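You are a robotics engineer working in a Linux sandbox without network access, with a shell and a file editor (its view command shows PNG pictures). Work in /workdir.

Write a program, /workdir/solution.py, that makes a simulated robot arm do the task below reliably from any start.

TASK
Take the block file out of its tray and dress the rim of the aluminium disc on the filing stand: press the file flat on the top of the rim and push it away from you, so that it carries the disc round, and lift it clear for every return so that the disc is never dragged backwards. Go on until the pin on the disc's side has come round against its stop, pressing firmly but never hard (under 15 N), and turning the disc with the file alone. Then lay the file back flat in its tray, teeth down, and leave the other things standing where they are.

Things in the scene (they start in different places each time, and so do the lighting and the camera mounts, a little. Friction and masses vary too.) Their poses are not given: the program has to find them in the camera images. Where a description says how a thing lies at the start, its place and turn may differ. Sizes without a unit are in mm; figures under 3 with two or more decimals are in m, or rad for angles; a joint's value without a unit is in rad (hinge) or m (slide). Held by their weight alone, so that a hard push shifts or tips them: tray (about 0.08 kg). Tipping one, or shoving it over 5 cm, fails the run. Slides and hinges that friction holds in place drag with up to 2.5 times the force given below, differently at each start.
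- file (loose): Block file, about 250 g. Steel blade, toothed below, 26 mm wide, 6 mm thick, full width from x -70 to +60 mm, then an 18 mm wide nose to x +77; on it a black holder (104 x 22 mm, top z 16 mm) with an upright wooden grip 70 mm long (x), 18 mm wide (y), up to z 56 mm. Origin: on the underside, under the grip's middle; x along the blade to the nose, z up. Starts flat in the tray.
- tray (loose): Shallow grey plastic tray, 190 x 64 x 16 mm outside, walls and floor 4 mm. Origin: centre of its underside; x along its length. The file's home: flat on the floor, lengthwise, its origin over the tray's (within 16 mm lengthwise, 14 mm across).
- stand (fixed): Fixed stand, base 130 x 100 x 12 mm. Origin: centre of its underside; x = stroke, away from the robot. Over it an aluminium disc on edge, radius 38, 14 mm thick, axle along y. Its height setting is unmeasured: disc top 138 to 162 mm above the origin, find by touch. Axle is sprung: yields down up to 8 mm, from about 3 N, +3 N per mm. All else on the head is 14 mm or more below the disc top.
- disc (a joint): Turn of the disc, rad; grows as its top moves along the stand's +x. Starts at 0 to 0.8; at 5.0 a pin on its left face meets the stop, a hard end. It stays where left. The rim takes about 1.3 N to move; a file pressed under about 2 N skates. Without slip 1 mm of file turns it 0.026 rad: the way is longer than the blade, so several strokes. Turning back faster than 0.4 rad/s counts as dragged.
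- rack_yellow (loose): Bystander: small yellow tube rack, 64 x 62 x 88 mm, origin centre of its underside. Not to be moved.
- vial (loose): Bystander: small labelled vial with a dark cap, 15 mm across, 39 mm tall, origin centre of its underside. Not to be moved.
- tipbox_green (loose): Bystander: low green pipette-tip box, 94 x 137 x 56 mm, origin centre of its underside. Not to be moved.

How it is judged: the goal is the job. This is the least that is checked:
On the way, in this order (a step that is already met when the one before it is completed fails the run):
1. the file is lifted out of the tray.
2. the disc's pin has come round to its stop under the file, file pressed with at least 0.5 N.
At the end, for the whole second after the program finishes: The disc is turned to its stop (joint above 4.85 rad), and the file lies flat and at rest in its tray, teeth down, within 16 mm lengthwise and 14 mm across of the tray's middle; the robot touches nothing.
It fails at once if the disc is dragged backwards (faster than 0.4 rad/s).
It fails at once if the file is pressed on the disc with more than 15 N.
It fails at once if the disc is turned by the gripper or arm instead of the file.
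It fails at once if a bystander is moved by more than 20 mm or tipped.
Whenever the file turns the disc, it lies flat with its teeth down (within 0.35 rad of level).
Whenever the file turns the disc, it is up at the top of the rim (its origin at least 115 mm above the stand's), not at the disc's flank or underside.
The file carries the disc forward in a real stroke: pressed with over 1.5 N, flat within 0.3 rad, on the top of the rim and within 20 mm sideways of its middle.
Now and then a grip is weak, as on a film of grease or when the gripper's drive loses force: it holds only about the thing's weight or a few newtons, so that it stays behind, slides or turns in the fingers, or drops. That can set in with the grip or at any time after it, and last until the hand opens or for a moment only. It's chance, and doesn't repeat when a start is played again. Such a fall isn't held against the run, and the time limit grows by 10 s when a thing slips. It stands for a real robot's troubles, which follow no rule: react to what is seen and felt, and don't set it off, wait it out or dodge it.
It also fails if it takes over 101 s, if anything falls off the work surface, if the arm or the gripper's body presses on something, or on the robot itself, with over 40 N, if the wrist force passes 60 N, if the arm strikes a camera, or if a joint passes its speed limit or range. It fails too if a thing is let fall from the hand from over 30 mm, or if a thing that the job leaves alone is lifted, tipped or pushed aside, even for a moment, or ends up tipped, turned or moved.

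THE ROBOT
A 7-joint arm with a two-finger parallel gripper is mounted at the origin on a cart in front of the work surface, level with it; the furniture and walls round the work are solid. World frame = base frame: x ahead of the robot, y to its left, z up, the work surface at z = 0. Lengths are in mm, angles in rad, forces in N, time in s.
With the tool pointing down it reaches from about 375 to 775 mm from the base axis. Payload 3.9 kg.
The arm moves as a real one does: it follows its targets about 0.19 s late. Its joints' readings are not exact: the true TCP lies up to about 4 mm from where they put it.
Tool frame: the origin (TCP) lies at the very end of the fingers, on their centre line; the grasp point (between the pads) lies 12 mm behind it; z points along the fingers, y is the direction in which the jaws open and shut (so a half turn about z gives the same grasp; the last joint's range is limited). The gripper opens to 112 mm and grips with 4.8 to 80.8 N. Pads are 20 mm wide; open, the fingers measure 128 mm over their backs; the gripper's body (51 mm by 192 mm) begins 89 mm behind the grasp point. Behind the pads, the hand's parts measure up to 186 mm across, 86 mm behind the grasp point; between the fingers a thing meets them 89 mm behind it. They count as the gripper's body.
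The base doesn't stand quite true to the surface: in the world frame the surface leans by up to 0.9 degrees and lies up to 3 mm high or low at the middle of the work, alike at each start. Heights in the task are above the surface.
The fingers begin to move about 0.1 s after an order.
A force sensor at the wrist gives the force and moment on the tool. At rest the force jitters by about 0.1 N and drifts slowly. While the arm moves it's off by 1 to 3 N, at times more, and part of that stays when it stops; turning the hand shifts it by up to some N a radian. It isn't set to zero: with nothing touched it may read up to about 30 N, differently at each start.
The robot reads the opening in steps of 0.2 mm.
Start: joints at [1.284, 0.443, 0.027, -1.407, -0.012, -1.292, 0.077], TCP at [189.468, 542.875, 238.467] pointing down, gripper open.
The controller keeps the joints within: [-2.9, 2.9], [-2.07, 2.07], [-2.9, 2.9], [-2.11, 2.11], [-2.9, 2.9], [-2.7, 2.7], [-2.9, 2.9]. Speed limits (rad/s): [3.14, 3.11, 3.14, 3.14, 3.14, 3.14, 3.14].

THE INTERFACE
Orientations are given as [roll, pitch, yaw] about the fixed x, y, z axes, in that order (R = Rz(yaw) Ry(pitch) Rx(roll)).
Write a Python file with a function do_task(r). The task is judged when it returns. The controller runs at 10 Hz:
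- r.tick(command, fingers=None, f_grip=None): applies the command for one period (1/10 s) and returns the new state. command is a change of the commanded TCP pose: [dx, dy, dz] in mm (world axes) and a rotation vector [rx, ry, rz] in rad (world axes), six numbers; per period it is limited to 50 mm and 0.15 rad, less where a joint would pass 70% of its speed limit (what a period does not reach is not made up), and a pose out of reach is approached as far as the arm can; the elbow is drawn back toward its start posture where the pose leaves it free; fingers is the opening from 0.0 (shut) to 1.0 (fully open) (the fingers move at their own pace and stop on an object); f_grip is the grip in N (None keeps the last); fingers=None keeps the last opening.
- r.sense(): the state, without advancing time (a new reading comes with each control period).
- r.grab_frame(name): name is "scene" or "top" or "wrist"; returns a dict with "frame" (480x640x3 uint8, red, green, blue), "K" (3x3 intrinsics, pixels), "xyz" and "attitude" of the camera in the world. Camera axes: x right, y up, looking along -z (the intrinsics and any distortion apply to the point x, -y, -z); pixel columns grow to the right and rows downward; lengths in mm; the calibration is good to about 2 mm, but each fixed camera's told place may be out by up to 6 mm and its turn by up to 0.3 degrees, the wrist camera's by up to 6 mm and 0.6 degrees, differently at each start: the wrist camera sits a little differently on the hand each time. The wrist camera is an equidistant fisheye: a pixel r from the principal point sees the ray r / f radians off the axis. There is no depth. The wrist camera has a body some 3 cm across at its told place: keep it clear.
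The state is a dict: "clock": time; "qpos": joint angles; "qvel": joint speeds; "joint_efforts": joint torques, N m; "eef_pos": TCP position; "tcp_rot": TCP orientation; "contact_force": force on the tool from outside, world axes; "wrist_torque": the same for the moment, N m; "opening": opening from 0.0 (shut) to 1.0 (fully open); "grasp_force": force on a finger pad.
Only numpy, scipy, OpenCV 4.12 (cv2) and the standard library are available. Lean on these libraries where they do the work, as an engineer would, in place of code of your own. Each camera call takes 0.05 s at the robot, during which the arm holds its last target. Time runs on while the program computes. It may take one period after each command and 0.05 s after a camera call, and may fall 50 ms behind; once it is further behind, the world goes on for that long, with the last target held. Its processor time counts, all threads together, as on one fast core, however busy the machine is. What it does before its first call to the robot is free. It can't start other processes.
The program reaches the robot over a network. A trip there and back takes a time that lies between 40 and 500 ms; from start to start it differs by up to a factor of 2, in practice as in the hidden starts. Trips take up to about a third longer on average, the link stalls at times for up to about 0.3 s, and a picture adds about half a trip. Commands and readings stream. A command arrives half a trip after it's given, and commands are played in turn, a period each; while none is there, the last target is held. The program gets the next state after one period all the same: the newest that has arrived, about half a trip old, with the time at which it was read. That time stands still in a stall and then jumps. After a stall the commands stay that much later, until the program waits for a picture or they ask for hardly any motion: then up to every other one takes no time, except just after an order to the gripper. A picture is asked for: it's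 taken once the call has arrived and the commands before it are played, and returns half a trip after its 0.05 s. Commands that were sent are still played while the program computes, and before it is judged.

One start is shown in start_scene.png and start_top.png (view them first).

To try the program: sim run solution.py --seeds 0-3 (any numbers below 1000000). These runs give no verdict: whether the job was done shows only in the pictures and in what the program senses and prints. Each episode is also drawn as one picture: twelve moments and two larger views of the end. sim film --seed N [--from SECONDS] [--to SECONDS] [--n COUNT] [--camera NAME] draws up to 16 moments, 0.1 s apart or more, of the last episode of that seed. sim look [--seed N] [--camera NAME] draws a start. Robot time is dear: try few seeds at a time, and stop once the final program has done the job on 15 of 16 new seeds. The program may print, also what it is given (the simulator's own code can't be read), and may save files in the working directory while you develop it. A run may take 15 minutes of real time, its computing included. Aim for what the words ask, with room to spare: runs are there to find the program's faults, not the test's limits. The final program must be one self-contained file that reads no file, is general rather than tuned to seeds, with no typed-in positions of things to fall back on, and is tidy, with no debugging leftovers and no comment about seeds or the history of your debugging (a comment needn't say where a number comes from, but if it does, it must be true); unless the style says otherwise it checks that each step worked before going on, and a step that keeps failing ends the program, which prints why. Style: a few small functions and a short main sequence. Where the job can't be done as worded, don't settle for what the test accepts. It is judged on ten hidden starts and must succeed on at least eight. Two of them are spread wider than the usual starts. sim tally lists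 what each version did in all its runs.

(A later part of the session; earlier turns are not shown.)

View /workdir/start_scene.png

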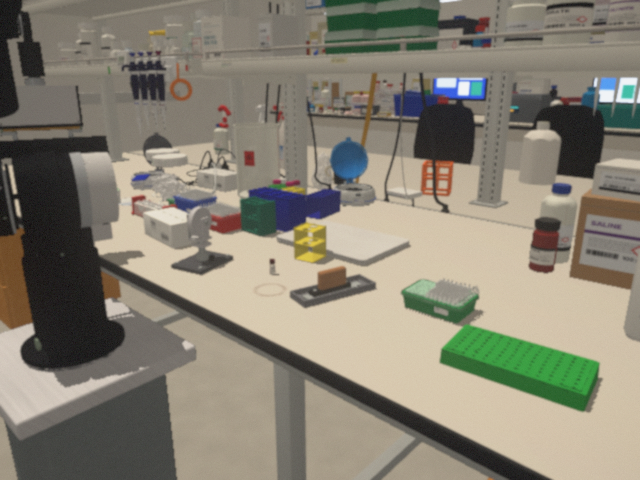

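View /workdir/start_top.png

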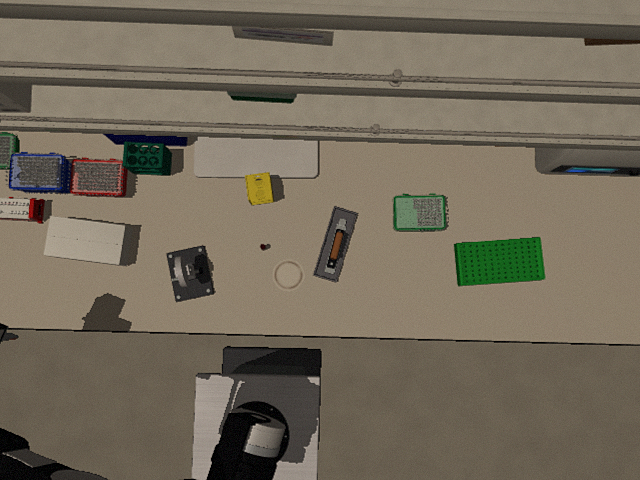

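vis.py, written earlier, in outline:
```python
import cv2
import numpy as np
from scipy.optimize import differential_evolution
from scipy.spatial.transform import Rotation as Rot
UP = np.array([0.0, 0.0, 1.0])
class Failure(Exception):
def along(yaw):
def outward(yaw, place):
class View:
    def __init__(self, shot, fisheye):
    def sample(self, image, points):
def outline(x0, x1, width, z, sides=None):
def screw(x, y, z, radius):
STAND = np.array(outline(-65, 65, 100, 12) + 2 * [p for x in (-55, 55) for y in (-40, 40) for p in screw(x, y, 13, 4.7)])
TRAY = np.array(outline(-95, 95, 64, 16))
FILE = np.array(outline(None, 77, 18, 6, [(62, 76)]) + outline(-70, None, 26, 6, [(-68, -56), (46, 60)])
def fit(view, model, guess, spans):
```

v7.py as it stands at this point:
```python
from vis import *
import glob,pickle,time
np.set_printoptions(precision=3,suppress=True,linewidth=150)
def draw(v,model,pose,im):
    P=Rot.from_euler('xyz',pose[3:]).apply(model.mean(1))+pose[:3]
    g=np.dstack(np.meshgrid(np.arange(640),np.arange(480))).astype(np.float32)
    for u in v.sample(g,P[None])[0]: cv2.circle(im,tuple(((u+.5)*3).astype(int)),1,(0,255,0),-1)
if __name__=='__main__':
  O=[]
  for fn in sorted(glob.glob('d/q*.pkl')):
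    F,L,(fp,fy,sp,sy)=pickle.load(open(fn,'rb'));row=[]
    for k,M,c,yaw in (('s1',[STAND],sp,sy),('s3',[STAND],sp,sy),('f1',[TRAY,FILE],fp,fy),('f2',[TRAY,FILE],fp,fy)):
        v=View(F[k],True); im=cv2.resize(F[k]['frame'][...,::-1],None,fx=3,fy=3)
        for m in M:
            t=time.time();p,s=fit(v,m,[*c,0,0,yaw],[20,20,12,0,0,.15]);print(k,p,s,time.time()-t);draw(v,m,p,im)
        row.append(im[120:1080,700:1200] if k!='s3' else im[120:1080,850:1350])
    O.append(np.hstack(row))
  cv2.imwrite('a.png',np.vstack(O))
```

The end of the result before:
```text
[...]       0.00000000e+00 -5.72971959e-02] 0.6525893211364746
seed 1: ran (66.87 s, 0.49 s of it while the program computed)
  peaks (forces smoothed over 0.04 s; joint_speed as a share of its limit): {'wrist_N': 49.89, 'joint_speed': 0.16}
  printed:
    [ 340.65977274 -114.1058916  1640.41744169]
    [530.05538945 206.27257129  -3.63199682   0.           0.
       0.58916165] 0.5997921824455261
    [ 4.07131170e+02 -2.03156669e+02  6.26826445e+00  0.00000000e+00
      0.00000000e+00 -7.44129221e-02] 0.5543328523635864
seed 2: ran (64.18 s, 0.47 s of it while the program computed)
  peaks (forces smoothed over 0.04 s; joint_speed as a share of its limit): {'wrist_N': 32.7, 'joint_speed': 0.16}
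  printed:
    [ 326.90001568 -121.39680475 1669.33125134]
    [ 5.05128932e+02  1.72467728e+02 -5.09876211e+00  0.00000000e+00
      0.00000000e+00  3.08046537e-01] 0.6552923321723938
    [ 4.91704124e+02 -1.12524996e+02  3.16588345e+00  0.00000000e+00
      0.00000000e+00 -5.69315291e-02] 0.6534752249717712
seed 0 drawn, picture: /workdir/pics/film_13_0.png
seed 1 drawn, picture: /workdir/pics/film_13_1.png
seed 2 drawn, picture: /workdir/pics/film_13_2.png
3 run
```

```bash
cd /workdir; cat > plot.py <<'E'
import numpy as np,cv2
def plot(t,series,W=1900,H=200):
    out=[]
    for name,ys,lo,hi,st in series:
        im=np.full((H,W,3),255,np.uint8)
        X=lambda t_:((t_-t[0])/(t[-1]-t[0])*(W-1)); Y=lambda y:np.clip((hi-y)/(hi-lo)*(H-1),0,H-1)
        for g in np.arange(np.ceil(lo/st)*st,hi,st): cv2.line(im,(0,int(Y(g))),(W,int(Y(g))),(220,)*3); cv2.putText(im,'%g'%round(g,3),(0,int(Y(g))),0,.4,(0,0,0))
        for g in np.arange(np.ceil(t[0]/2)*2,t[-1],2): cv2.line(im,(int(X(g)),0),(int(X(g)),H),(220,)*3); cv2.putText(im,'%g'%g,(int(X(g)),H-3),0,.4,(0,0,0))
        for y,c in zip(ys,[(255,0,0),(0,0,255),(0,150,0)]): cv2.polylines(im,[np.c_[X(t),Y(y)].astype(np.int32)],False,c,1,cv2.LINE_AA)
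        cv2.putText(im,name,(40,15),0,.5,(0,0,0)); im[-1]=0; out.append(im)
    return np.vstack(out)
E
cat > v8.py <<'E'
from plot import *
import glob,pickle
O=[];I=[]
for fn in sorted(glob.glob('d/r*.pkl')):
    F,L=pickle.load(open(fn,'rb'));i0=[l['tag'] for l in L].index('close');it=[l['tag'] for l in L].index('touch')
    A=lambda k:np.array([l[k] for l in L]); f=A('contact_force');f=f-f[it-1];yaw=L[it]['tcp_rot'][2];d=np.array([np.cos(yaw),np.sin(yaw),0])
    z0=A('cmd')[[l['tag'] for l in L].index('stroke0'),2]; s=slice(i0,None)
    O.append(plot(A('clock')[s],[(fn+' Fz,Fx,grasp/10',[f[s,2],-(f@d)[s],A('grasp_force')[s]/10],-4,16,2),('z cmd, z',[A('cmd')[s,2]-z0,A('eef_pos')[s,2]-z0],-5,5,1)],H=280))
    print(fn,(A('opening')[s][::20]*112).round(1))
    I.append(np.hstack([F[k]['frame'][60:400,190:420,::-1] for k in ('g','g1','g2','p0','e0','b0','b3','z')]))
cv2.imwrite('a.png',np.vstack(O));cv2.imwrite('b.png',np.vstack(I))
E
python3 v8.py
```

View /workdir/a.png

View /workdir/b.png

View /workdir/pics/film_13_1.png

```text
d/r16404.pkl [50.4 17.8 17.8 17.8 17.8 17.8 17.8 17.8 17.8 17.8 17.8 17.8 17.8 17.8
 17.8 17.8 17.8 17.8 17.8 17.8 17.8 17.8 17.8 17.8 17.8 17.8 17.8]
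d/r16448.pkl [50.4 17.8 17.8 17.8 17.8 17.8 17.8 17.8 17.8 17.8 17.8 17.8 17.8 17.8
 17.8 17.8 17.8 17.8 17.8 17.8 17.8 17.8 17.8 17.8 17.8 17.8 17.8]
d/r16693.pkl [50.4 17.8 17.8 17.8 17.8 17.8 17.8 17.8 17.8 17.8 17.8 17.8 17.8 17.8
 17.8 17.8 17.8 17.8 17.8 17.8 17.8 17.8 17.8 17.8 17.8 17.8]
```

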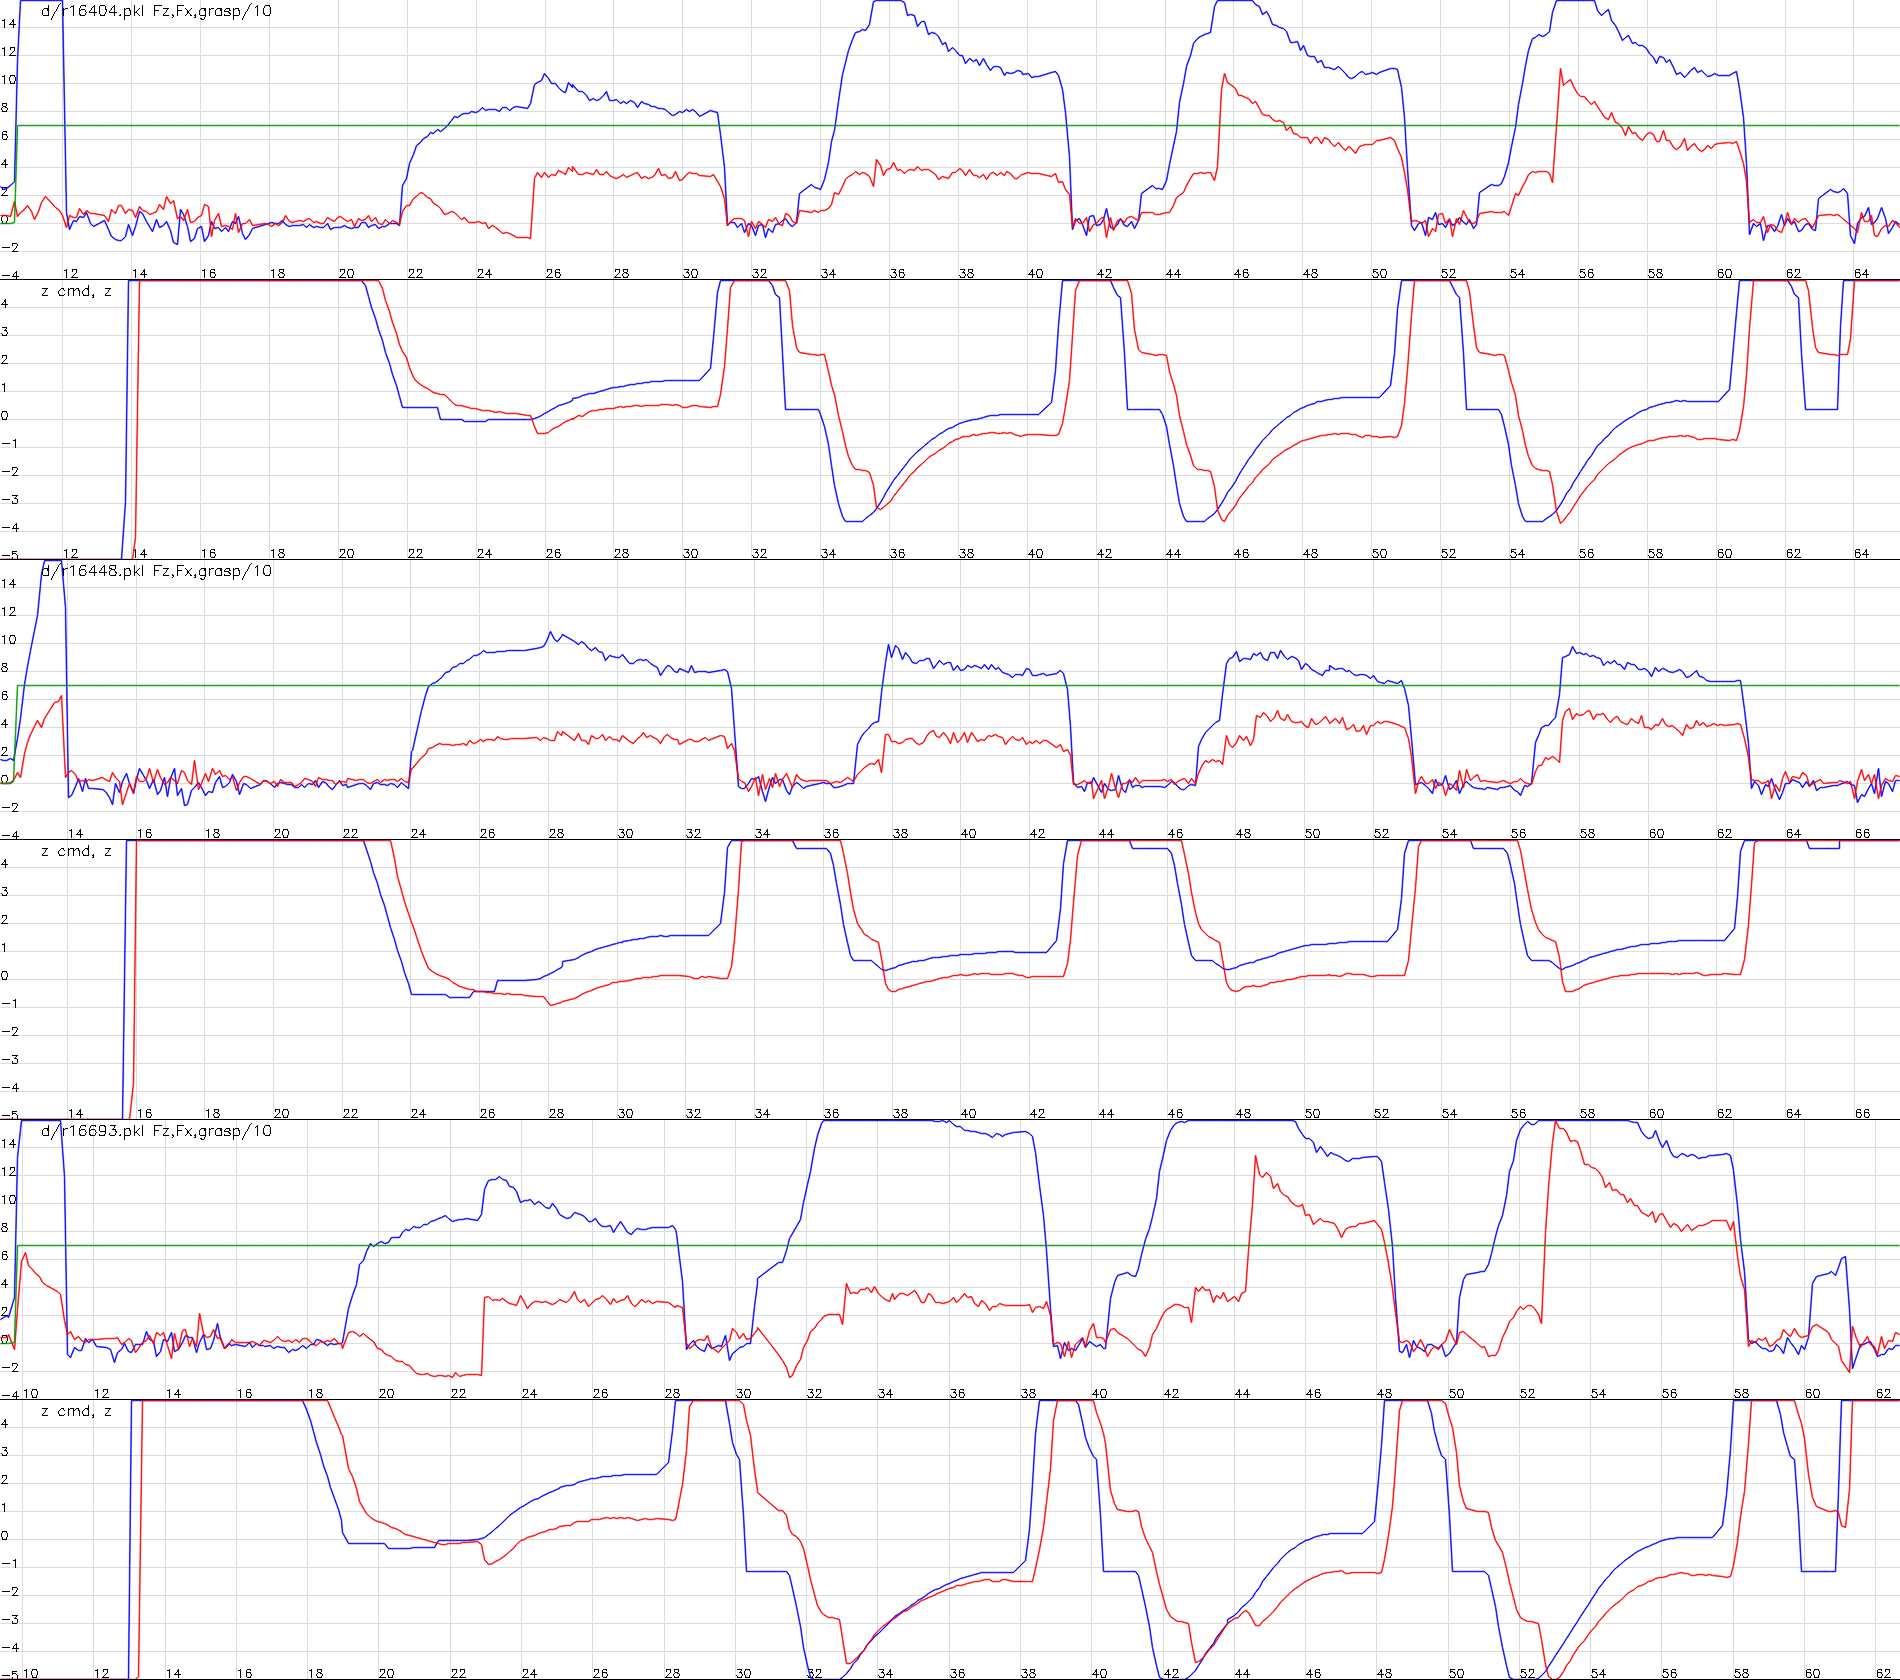

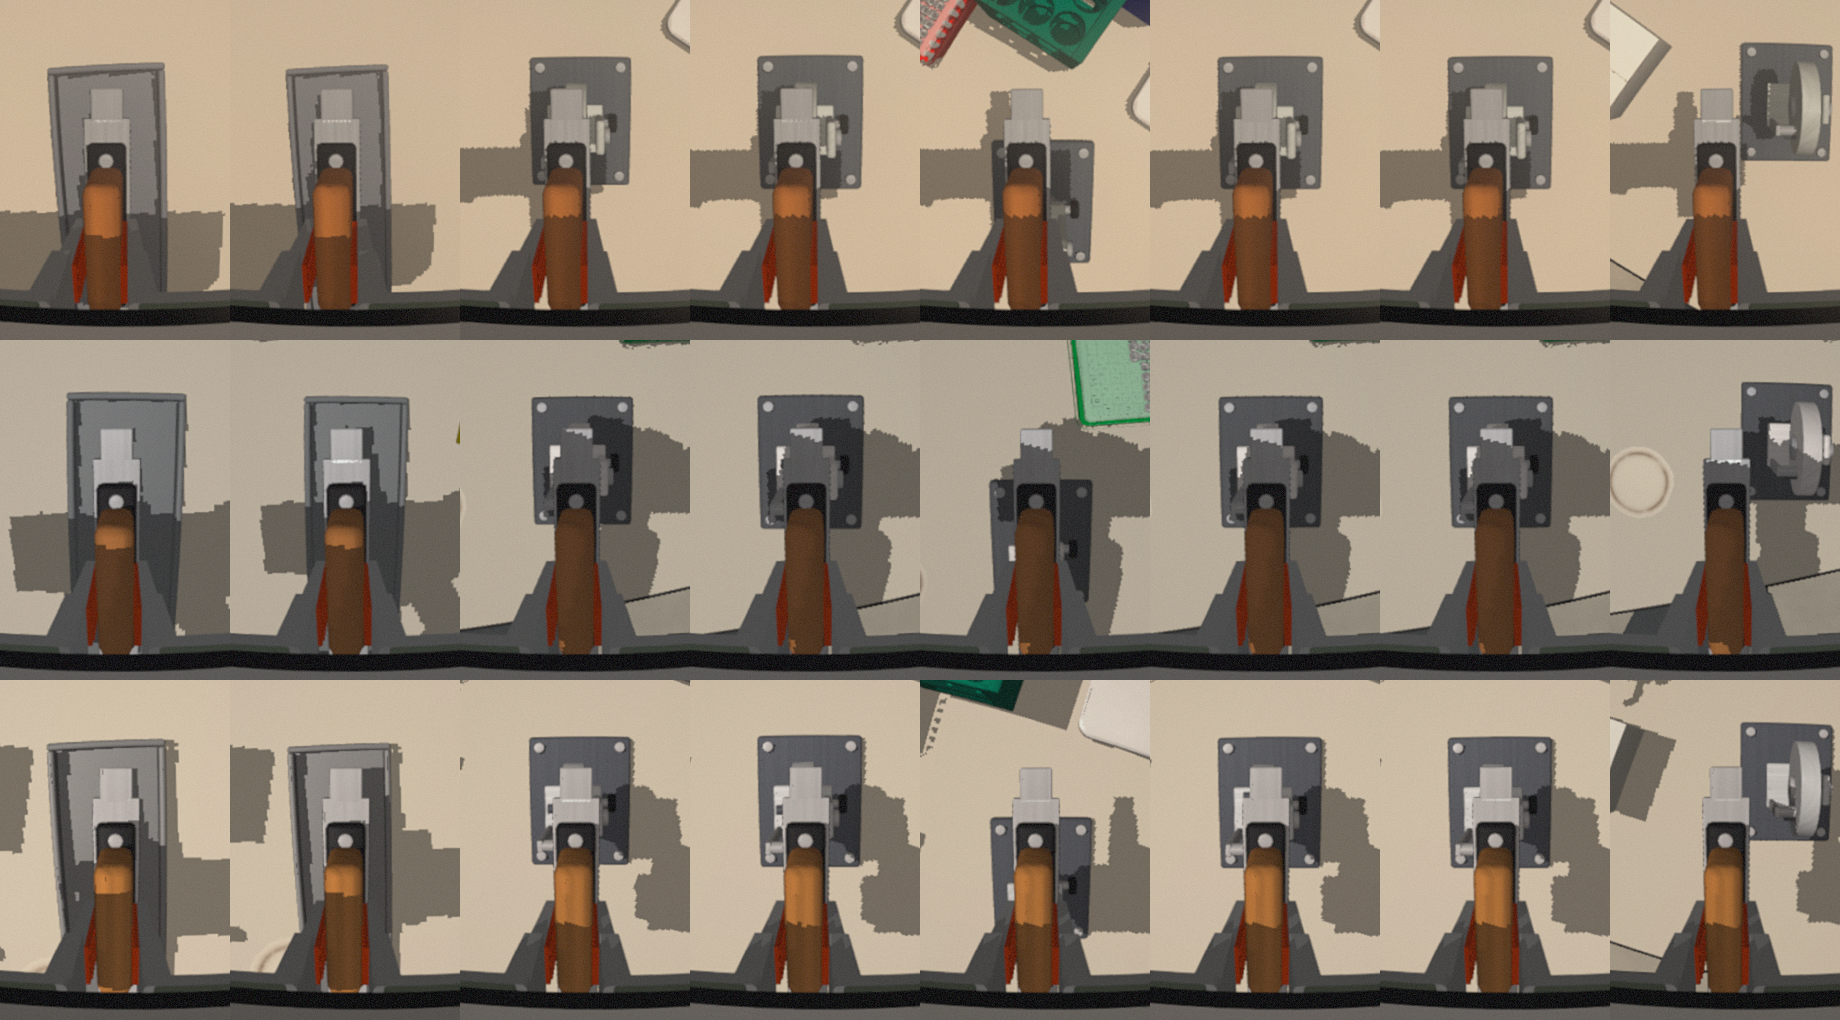

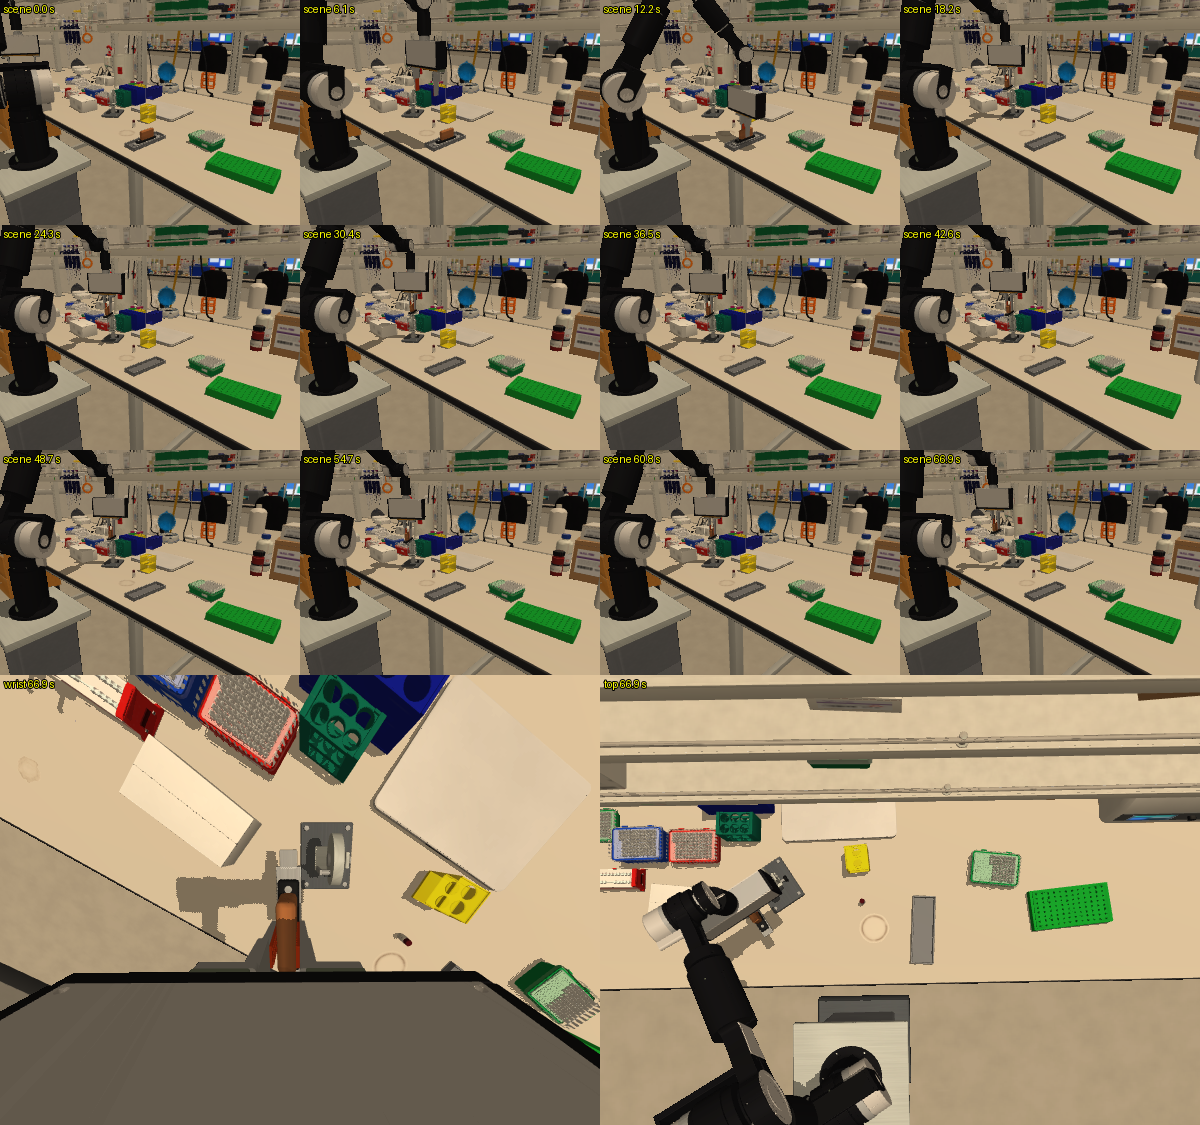

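```bash
cd /workdir; cat > v9.py <<'E'
import glob,pickle,numpy as np
np.set_printoptions(precision=2,suppress=True,linewidth=150)
for fn in sorted(glob.glob('d/r*.pkl')):
    F,L=pickle.load(open(fn,'rb'));i0=[l['tag'] for l in L].index('close')
    for l in L[i0-4:i0+22]: print('%.2f'%l['clock'],l['tag'],l['cmd'][2].round(1),l['eef_pos']-l['cmd'],l['contact_force']-L[i0]['contact_force'],l['wrist_torque']-L[i0]['wrist_torque'],round(l['opening']*112,1),round(l['grasp_force'],1))
    print()
E
python3 v9.py
```

```text
9.78  29.3 [ 0.71  0.11 13.59] [-0.39 -0.53  0.2 ] [-0.01  0.   -0.01] 50.4 0.0
9.88  29.3 [0.36 0.2  7.58] [-0.22 -0.18 -0.49] [-0.    0.    0.01] 50.4 0.0
9.98  29.3 [0.13 0.28 3.54] [-0.17  0.16 -0.88] [ 0.01  0.01 -0.  ] 50.4 0.0
10.08  29.3 [0.11 0.28 1.64] [ 0.3  -0.13 -0.24] [-0. -0.  0.] 50.4 0.0
10.18 close 29.3 [0.26 0.34 1.09] [0. 0. 0.] [0. 0. 0.] 50.4 0.0
10.28 close 29.3 [0.41 0.51 0.82] [ 0.2  -0.27 -0.26] [-0.   -0.01  0.  ] 50.4 0.0
10.38 close 29.3 [0.36 0.71 0.6 ] [ 0.07 -0.06 -0.15] [-0. -0.  0.] 45.2 0.0
10.48 close 29.3 [0.4  0.99 0.39] [ 0.14 -0.06  0.05] [-0.01 -0.01 -0.01] 32.9 0.0
10.58 close 29.3 [0.46 0.52 0.35] [-0.01 -1.73  0.37] [-0.34  0.02 -0.  ] 20.4 0.6
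10.68 close 29.3 [0.38 0.54 0.25] [-0.89  1.45  9.02] [ 0.32  0.14 -0.03] 17.8 69.9
10.78 close 29.3 [0.35 0.55 0.2 ] [-2.65  3.62 18.03] [ 0.74  0.54 -0.05] 17.8 69.9
10.88 close 29.3 [0.35 0.53 0.2 ] [-4.01  5.24 26.54] [ 1.18  0.86 -0.05] 17.8 69.9
10.98 close 29.3 [0.34 0.52 0.16] [-5.73  7.25 34.77] [ 1.62  1.19 -0.05] 17.8 69.9
11.08 close 29.3 [0.34 0.53 0.17] [-5.68  8.01 40.9 ] [ 1.76  1.13 -0.06] 17.8 69.9
11.18 close 29.3 [0.34 0.52 0.14] [-5.55  8.79 47.04] [ 1.96  1.13 -0.06] 17.8 69.9
11.28 close 29.3 [0.35 0.54 0.16] [-5.66  7.96 42.6 ] [ 1.8   1.16 -0.07] 17.8 69.9
11.38 close 29.3 [0.33 0.53 0.15] [-7.03  8.9  44.17] [ 1.99  1.47 -0.08] 17.8 69.9
11.48 close 29.3 [0.36 0.52 0.17] [-7.6   8.93 43.77] [ 2.01  1.57 -0.06] 17.8 69.9
11.80 lift 30.6 [ 0.33  0.52 -1.13] [-5.81  7.68 42.25] [ 1.72  1.15 -0.08] 17.8 69.9
11.90 lift 34.0 [ 0.33  0.52 -4.52] [-5.57  7.64 40.12] [ 1.67  1.09 -0.06] 17.8 69.9
12.00 lift 38.8 [ 0.34  0.52 -9.28] [-3.29  4.86 26.  ] [ 1.14  0.63 -0.06] 17.8 69.9
12.09 lift 44.3 [  0.33   0.49 -14.7 ] [ 1.03 -0.02 -1.9 ] [ 0.03 -0.29  0.02] 17.8 69.9
12.20 lift 49.8 [ -0.9    0.68 -18.23] [-0.17  0.22 -3.08] [-0.01  0.01 -0.01] 17.8 69.9
12.30 lift 54.6 [ -2.73   1.7  -18.46] [ 0.19 -0.02 -2.47] [-0.02 -0.01 -0.01] 17.8 69.9
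12.40 lift 58.0 [ -2.7    1.97 -15.82] [ 0.08  0.09 -2.51] [ 0.06  0.   -0.  ] 17.8 69.9
12.49 lift 59.3 [ -1.48   0.64 -11.  ] [-0.57 -0.05 -2.13] [-0.02 -0.02  0.01] 17.8 69.9

11.64  25.2 [ 0.73  0.39 11.99] [-0.35 -0.39  1.04] [0.   0.01 0.01] 50.4 0.0
11.74  25.2 [0.4  0.24 6.35] [ 0.18 -0.89 -0.04] [-0.01  0.    0.01] 50.4 0.0
11.84  25.2 [0.26 0.17 2.87] [-0.31 -0.29 -0.15] [-0.    0.    0.02] 50.4 0.0
11.94  25.2 [0.25 0.2  1.4 ] [ 0.29  0.24 -0.06] [ 0.   -0.01  0.02] 50.4 0.0
12.04 close 25.2 [0.34 0.26 1.03] [0. 0. 0.] [0. 0. 0.] 50.4 0.0
12.14 close 25.2 [0.36 0.33 0.93] [ 0.08  0.05 -0.09] [-0.01 -0.    0.01] 50.2 0.0
12.24 close 25.2 [0.29 0.36 0.85] [ 0.04  0.15 -0.1 ] [0.   0.   0.01] 41.7 0.0
12.34 close 25.2 [0.22 0.4  0.72] [0.   0.14 0.02] [ 0.   -0.    0.01] 29.8 0.0
12.43 close 25.2 [0.2  0.45 0.7 ] [-0.05  0.64 -0.11] [-0.26 -0.01 -0.01] 18.5 1.2
12.54 close 25.2 [0.2 0.4 0.7] [-0.59  0.8   1.45] [0.13 0.12 0.02] 17.8 69.9
12.64 close 25.2 [0.18 0.43 0.69] [-0.57 -0.82  2.94] [-0.3   0.11  0.05] 17.8 69.9
12.74 close 25.2 [0.16 0.42 0.67] [-2.13 -0.07  5.33] [-0.13  0.46  0.07] 17.8 69.9
12.84 close 25.2 [0.18 0.44 0.67] [-2.96 -0.13  6.66] [-0.16  0.64  0.06] 17.8 69.9
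12.94 close 25.2 [0.21 0.41 0.68] [-3.57 -0.11  7.8 ] [-0.18  0.78  0.06] 17.8 69.9
13.04 close 25.2 [0.21 0.46 0.67] [-4.16 -0.08  9.19] [-0.18  0.9   0.05] 17.8 69.9
13.14 close 25.2 [0.18 0.47 0.64] [-4.61 -0.17 10.28] [-0.19  1.03  0.05] 17.8 69.9
13.24 close 25.2 [0.17 0.43 0.66] [-4.03  0.25 13.25] [-0.09  0.88  0.05] 17.8 69.9
13.34 close 25.2 [0.17 0.42 0.64] [-4.64  0.32 14.35] [-0.09  1.    0.05] 17.8 69.9
13.63 lift 26.5 [ 0.19  0.51 -0.65] [-5.88  0.18 16.98] [-0.11  1.27  0.04] 17.8 69.9
13.74 lift 29.9 [ 0.2   0.43 -4.04] [-5.93  0.11 17.17] [-0.11  1.3   0.05] 17.8 69.9
13.83 lift 34.7 [ 0.19  0.44 -8.83] [-6.37  0.22 17.3 ] [-0.08  1.35  0.05] 17.8 69.9
13.93 lift 40.2 [  0.16   0.43 -14.36] [-0.06  1.51 10.86] [ 0.2  -0.03  0.03] 17.8 69.9
14.03 lift 45.7 [ -1.55  -0.01 -19.28] [-0.75 -0.05 -2.78] [0.01 0.02 0.  ] 17.8 69.9
14.13 lift 50.5 [ -4.16  -0.63 -19.56] [-0.86  0.07 -2.59] [-0.04  0.06  0.01] 17.8 69.9
14.23 lift 53.9 [ -2.55  -0.28 -15.58] [-0.57  0.17 -1.96] [ 0.   -0.    0.01] 17.8 69.9
14.33 lift 55.2 [-0.97  0.27 -9.85] [-0.09  0.12 -1.42] [-0.01 -0.02  0.02] 17.8 69.9

8.97  26.2 [ 0.62  0.25 12.47] [-0.17 -0.11 -0.43] [ 0.01  0.01 -0.02] 50.4 0.0
9.07  26.2 [0.35 0.28 6.72] [ 0.14 -0.37 -0.16] [-0.   -0.   -0.01] 50.4 0.0
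9.17  26.2 [0.15 0.29 3.05] [ 0.1  -0.77 -0.4 ] [ 0.02  0.   -0.01] 50.4 0.0
9.27  26.2 [0.14 0.27 1.45] [ 0.11 -0.28 -0.22] [ 0.01  0.   -0.01] 50.4 0.0
9.37 close 26.2 [0.24 0.26 0.97] [0. 0. 0.] [0. 0. 0.] 50.4 0.0
9.47 close 26.2 [0.16 0.27 0.6 ] [ 0.05 -0.14  0.16] [-0.01  0.   -0.01] 50.4 0.0
9.57 close 26.2 [0.04 0.29 0.29] [ 0.08 -0.23  0.27] [-0.01 -0.   -0.01] 42.6 0.0
9.62 close 26.2 [-0.03  0.32  0.13] [-0.15 -0.24  0.14] [-0.    0.   -0.01] 36.9 0.0
9.77 close 26.2 [-0.18  0.53 -0.26] [0.32 1.99 1.6 ] [ 0.44 -0.04 -0.  ] 18.5 0.8
9.87 close 26.2 [-0.18  0.52 -0.38] [-2.93  2.69 11.61] [ 0.51  0.61 -0.04] 17.8 69.9
9.97 close 26.2 [-0.19  0.54 -0.45] [-7.26  4.96 23.19] [ 1.    1.54 -0.05] 17.8 69.9
10.07 close 26.2 [-0.19  0.57 -0.47] [-8.27  5.95 30.38] [ 1.17  1.76 -0.05] 17.8 69.9
10.16 close 26.2 [-0.21  0.53 -0.46] [-7.17  5.62 28.65] [ 1.07  1.52 -0.06] 17.8 69.9
10.27 close 26.2 [-0.2   0.54 -0.45] [-6.77  5.35 28.43] [ 1.04  1.44 -0.07] 17.8 69.9
10.37 close 26.2 [-0.22  0.53 -0.49] [-6.51  5.29 28.13] [ 0.99  1.36 -0.06] 17.8 69.9
10.47 close 26.2 [-0.23  0.54 -0.48] [-6.17  5.04 27.67] [ 0.96  1.27 -0.06] 17.8 69.9
10.56 close 26.2 [-0.21  0.56 -0.46] [-5.72  5.04 27.33] [ 0.94  1.21 -0.06] 17.8 69.9
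10.67 close 26.2 [-0.23  0.53 -0.47] [-5.41  4.87 26.79] [ 0.9   1.12 -0.07] 17.8 69.9
10.97 lift 27.5 [-0.22  0.52 -1.75] [-4.87  4.59 25.99] [ 0.84  0.97 -0.06] 17.8 69.9
11.07 lift 30.9 [-0.23  0.52 -5.15] [-4.49  4.12 23.79] [ 0.79  0.88 -0.06] 17.8 69.9
11.17 lift 35.7 [-0.24  0.52 -9.89] [-1.91  2.16 10.27] [ 0.42  0.31 -0.05] 17.8 69.9
11.27 lift 41.2 [ -0.12   0.3  -14.9 ] [-0.19 -0.04 -2.48] [ 0.    0.04 -0.02] 17.8 69.9
11.36 lift 46.7 [ -0.98   0.25 -17.56] [-0.28 -0.57 -2.69] [ 0.    0.01 -0.02] 17.8 69.9
11.47 lift 51.5 [ -2.87   0.51 -16.76] [ 0.26 -0.24 -2.02] [-0. -0. -0.] 17.8 69.9
11.57 lift 54.9 [ -2.53   0.53 -13.9 ] [-0.02 -0.16 -2.21] [-0.    0.01 -0.01] 17.8 69.9
11.67 lift 56.2 [-1.09  0.38 -9.21] [ 0.3  -0.07 -2.24] [-0.01 -0.   -0.01] 17.8 69.9
```

```bash
cd /workdir; cat > v10.py <<'E'
from vis import *
import glob,pickle,time
np.set_printoptions(precision=3,suppress=True,linewidth=150)
for fn in sorted(glob.glob('d/r*.pkl')):
    F,L=pickle.load(open(fn,'rb'))
    Q=np.array([l['qpos'] for l in L]);r=np.array([np.hypot(*l['eef_pos'][:2]) for l in L]);print(Q.min(0),Q.max(0),r.min(),L[r.argmin()]['qpos'],L[r.argmin()]['eef_pos'])
    for k in ('g','g1','g2','p0','e0','b0','b3','z'):
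        v=View(F[k],True);s=F[k]['s'];p,sc=fit(v,FILE,[*s['eef_pos']-23*UP,0,0,s['tcp_rot'][2]],[8,8,8,0,0,0])
        R=Rot.from_euler('xyz',s['tcp_rot'])*Rot.from_euler('x',np.pi)
        v.pos=R.inv().apply(v.pos-s['eef_pos']);v.rot=R.inv().as_matrix()@v.rot
        t=time.time();p,sc=fit(v,FILE,[0,0,-30,0,0,0],[30,8,20,0,.5,0.02]);print(k,p,round(sc,3),round(time.time()-t,2))
E
python3 v10.py
```

```text
[-0.186  0.149 -0.466 -2.027 -0.038 -1.292 -0.508] [ 1.284  0.56   0.104 -1.379  0.226 -0.679  0.077] 380.04560078336453 [ 0.075  0.153 -0.458 -1.881  0.073 -1.12  -0.375] [ 342.36  -164.998  223.166]
g [ -2.317   3.982 -19.939   0.      0.13   -0.004] 0.539 0.3
g1 [ -2.289   4.431 -19.767   0.      0.123  -0.006] 0.55 0.37
g2 [  0.004   3.887 -24.91    0.     -0.028  -0.005] 0.562 0.31
p0 [ -1.716   3.682 -18.446   0.      0.136  -0.001] 0.553 0.33
e0 [ -2.769   3.579 -19.96    0.      0.136   0.001] 0.546 0.26
b0 [ -0.308   3.998 -25.521   0.     -0.035  -0.005] 0.566 0.32
b3 [ -0.148   3.917 -25.466   0.     -0.035  -0.006] 0.563 0.34
z [  0.276   3.683 -24.045   0.     -0.042  -0.015] 0.558 0.36
[-0.399 -0.065 -0.801 -2.037 -0.033 -1.292 -0.458] [ 1.284  0.614  0.027 -1.408  0.197 -0.754  0.419] 296.28867989151695 [ 0.906 -0.062 -0.583 -2.034 -0.033 -1.156  0.046] [294.209  35.044 232.63 ]
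g [ -1.886  -2.157 -14.024   0.      0.165   0.005] 0.582 0.31
g1 [ -1.91   -2.157 -14.227   0.      0.169   0.003] 0.595 0.38
g2 [ -2.707  -1.906 -16.15    0.      0.173  -0.004] 0.566 0.27
p0 [ -0.649  -2.618 -11.361   0.      0.098   0.013] 0.554 0.47
e0 [ -1.992  -2.026 -14.226   0.      0.166  -0.002] 0.574 0.37
b0 [ -1.638  -2.257 -13.737   0.      0.162   0.007] 0.56 0.26
b3 [ -1.297  -2.192 -13.304   0.      0.164   0.002] 0.566 0.29
z [ -2.225  -2.388 -14.494   0.      0.144  -0.01 ] 0.595 0.37
[-0.084  0.248 -0.349 -1.909 -0.025 -1.292 -0.211] [ 1.284  0.594  0.083 -1.408  0.128 -0.724  0.223] 436.6280644755903 [ 0.189  0.252 -0.349 -1.757  0.091 -1.146 -0.159] [428.592 -83.384 223.714]
g [ -0.055  -1.158 -22.379   0.     -0.019  -0.007] 0.601 0.32
g1 [ -0.289  -1.111 -22.629   0.     -0.017  -0.009] 0.598 0.31
g2 [ -0.505  -1.803 -14.83    0.      0.147   0.004] 0.586 0.33
p0 [  0.371  -1.067 -21.719   0.     -0.025  -0.006] 0.601 0.29
e0 [ -1.593  -1.835 -15.652   0.      0.16   -0.001] 0.559 0.33
b0 [  0.181  -2.925 -10.051   0.      0.058   0.019] 0.596 0.52
b3 [  0.338  -1.19  -21.961   0.     -0.023  -0.003] 0.597 0.33
z [  1.31   -1.459 -20.472   0.     -0.036  -0.01 ] 0.573 0.34
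```

```bash
cd /workdir; cat > v10.py <<'E'
from vis import *
from v7 import draw
import glob,pickle,time
HELD = np.array(outline(None, 77, 18, 6, [(62, 76)]) + 2*outline(None, 77, 18, 6, [(0,0)])+ outline(None, 60, 26, 6, [(46, 60)])
                + outline(None, 47, 22, 15.5, [(35, 45)]) + outline(None, 35, 18, 16,[(0,0)]) + outline(None, 34, 18, 53,[(-10,31)])
                + screw(39, 0, 17, 3.7))
O=[]
for fn in sorted(glob.glob('d/r*.pkl')):
    F,L=pickle.load(open(fn,'rb'));row=[]
    for k in ('g','g1','g2','p0','e0','b0','b3','z'):
        v=View(F[k],True);s=F[k]['s']
        R=Rot.from_euler('xyz',s['tcp_rot'])*Rot.from_euler('x',np.pi)
        v.pos=R.inv().apply(v.pos-s['eef_pos']);v.rot=R.inv().as_matrix()@v.rot
        t=time.time();p,sc=fit(v,HELD,[0,0,-30,0,0,0],[30,8,20,0,.5,0.02]);print(k,p,round(sc,3),round(time.time()-t,2))
        if k in('g1','z'):
            im=cv2.resize(F[k]['frame'][...,::-1],None,fx=3,fy=3);p,sc=fit(v,HELD,[0,0,-23,0,0,0],[5,8,5,0,0,0.02]);print('   ',p,sc);draw(v,HELD,p,im);O.append(im[400:1130,810:1020])
cv2.imwrite('a.png',cv2.resize(np.hstack(O),None,fx=1.5,fy=1.5))
E
python3 v10.py
```

View /workdir/a.png

```text
g [ -0.737   3.643 -22.818   0.     -0.001  -0.004] 0.58 0.33
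g1 [ -1.035   4.074 -23.146   0.      0.006   0.001] 0.596 0.28
    [ -1.01    4.128 -24.095   0.      0.     -0.001] 0.5960327386856079
g2 [ -0.284   3.703 -21.201   0.      0.003  -0.003] 0.589 0.25
p0 [ -0.514   3.864 -22.622   0.     -0.002  -0.003] 0.602 0.23
e0 [ -0.288   3.504 -18.125   0.      0.02   -0.007] 0.565 0.27
b0 [ -0.777   3.679 -21.584   0.      0.014  -0.001] 0.582 0.26
b3 [ -0.743   3.739 -21.124   0.      0.014  -0.003] 0.589 0.25
z [ -0.286   3.141 -18.862   0.      0.009  -0.004] 0.588 0.28
    [ -0.138   3.149 -19.308   0.      0.     -0.005] 0.5870813131332397
g [ -0.874  -2.293 -21.234   0.      0.008   0.009] 0.643 0.29
g1 [ -0.849  -2.167 -20.181   0.      0.009   0.003] 0.681 0.26
    [ -0.793  -2.113 -21.583   0.      0.      0.002] 0.6802192330360413
g2 [  0.279  -2.227 -17.282   0.     -0.015   0.002] 0.6 0.29
p0 [ -0.45   -2.293 -13.799   0.      0.047   0.006] 0.603 0.26
e0 [ -1.549  -2.197 -17.881   0.      0.043   0.008] 0.583 0.25
b0 [ -0.63   -2.214 -14.681   0.      0.043   0.005] 0.608 0.23
b3 [ -0.52   -2.321 -14.277   0.      0.036   0.007] 0.613 0.28
z [ -2.145  -2.716 -11.76    0.      0.138  -0.001] 0.605 0.28
    [ -1.563  -2.583 -23.486   0.      0.     -0.002] 0.5942535996437073
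g [ -0.428  -1.418 -21.23    0.      0.004  -0.003] 0.631 0.25
g1 [ -0.7    -1.599 -19.14    0.      0.019  -0.001] 0.629 0.29
    [ -0.504  -1.772 -20.885   0.      0.      0.002] 0.6271442174911499
g2 [  0.013  -1.697 -20.086   0.      0.003   0.001] 0.653 0.29
p0 [  0.155  -1.772 -20.207   0.     -0.008   0.005] 0.632 0.24
e0 [  0.625  -1.805 -15.96    0.      0.008  -0.004] 0.572 0.28
b0 [  0.248  -1.643 -17.428   0.      0.001   0.001] 0.644 0.24
b3 [  0.629  -2.963 -12.182   0.      0.026   0.02 ] 0.658 0.41
z [  1.136  -3.532 -10.378   0.      0.027   0.02 ] 0.615 0.36
    [  0.903  -2.115 -18.039   0.      0.     -0.   ] 0.581842839717865
```

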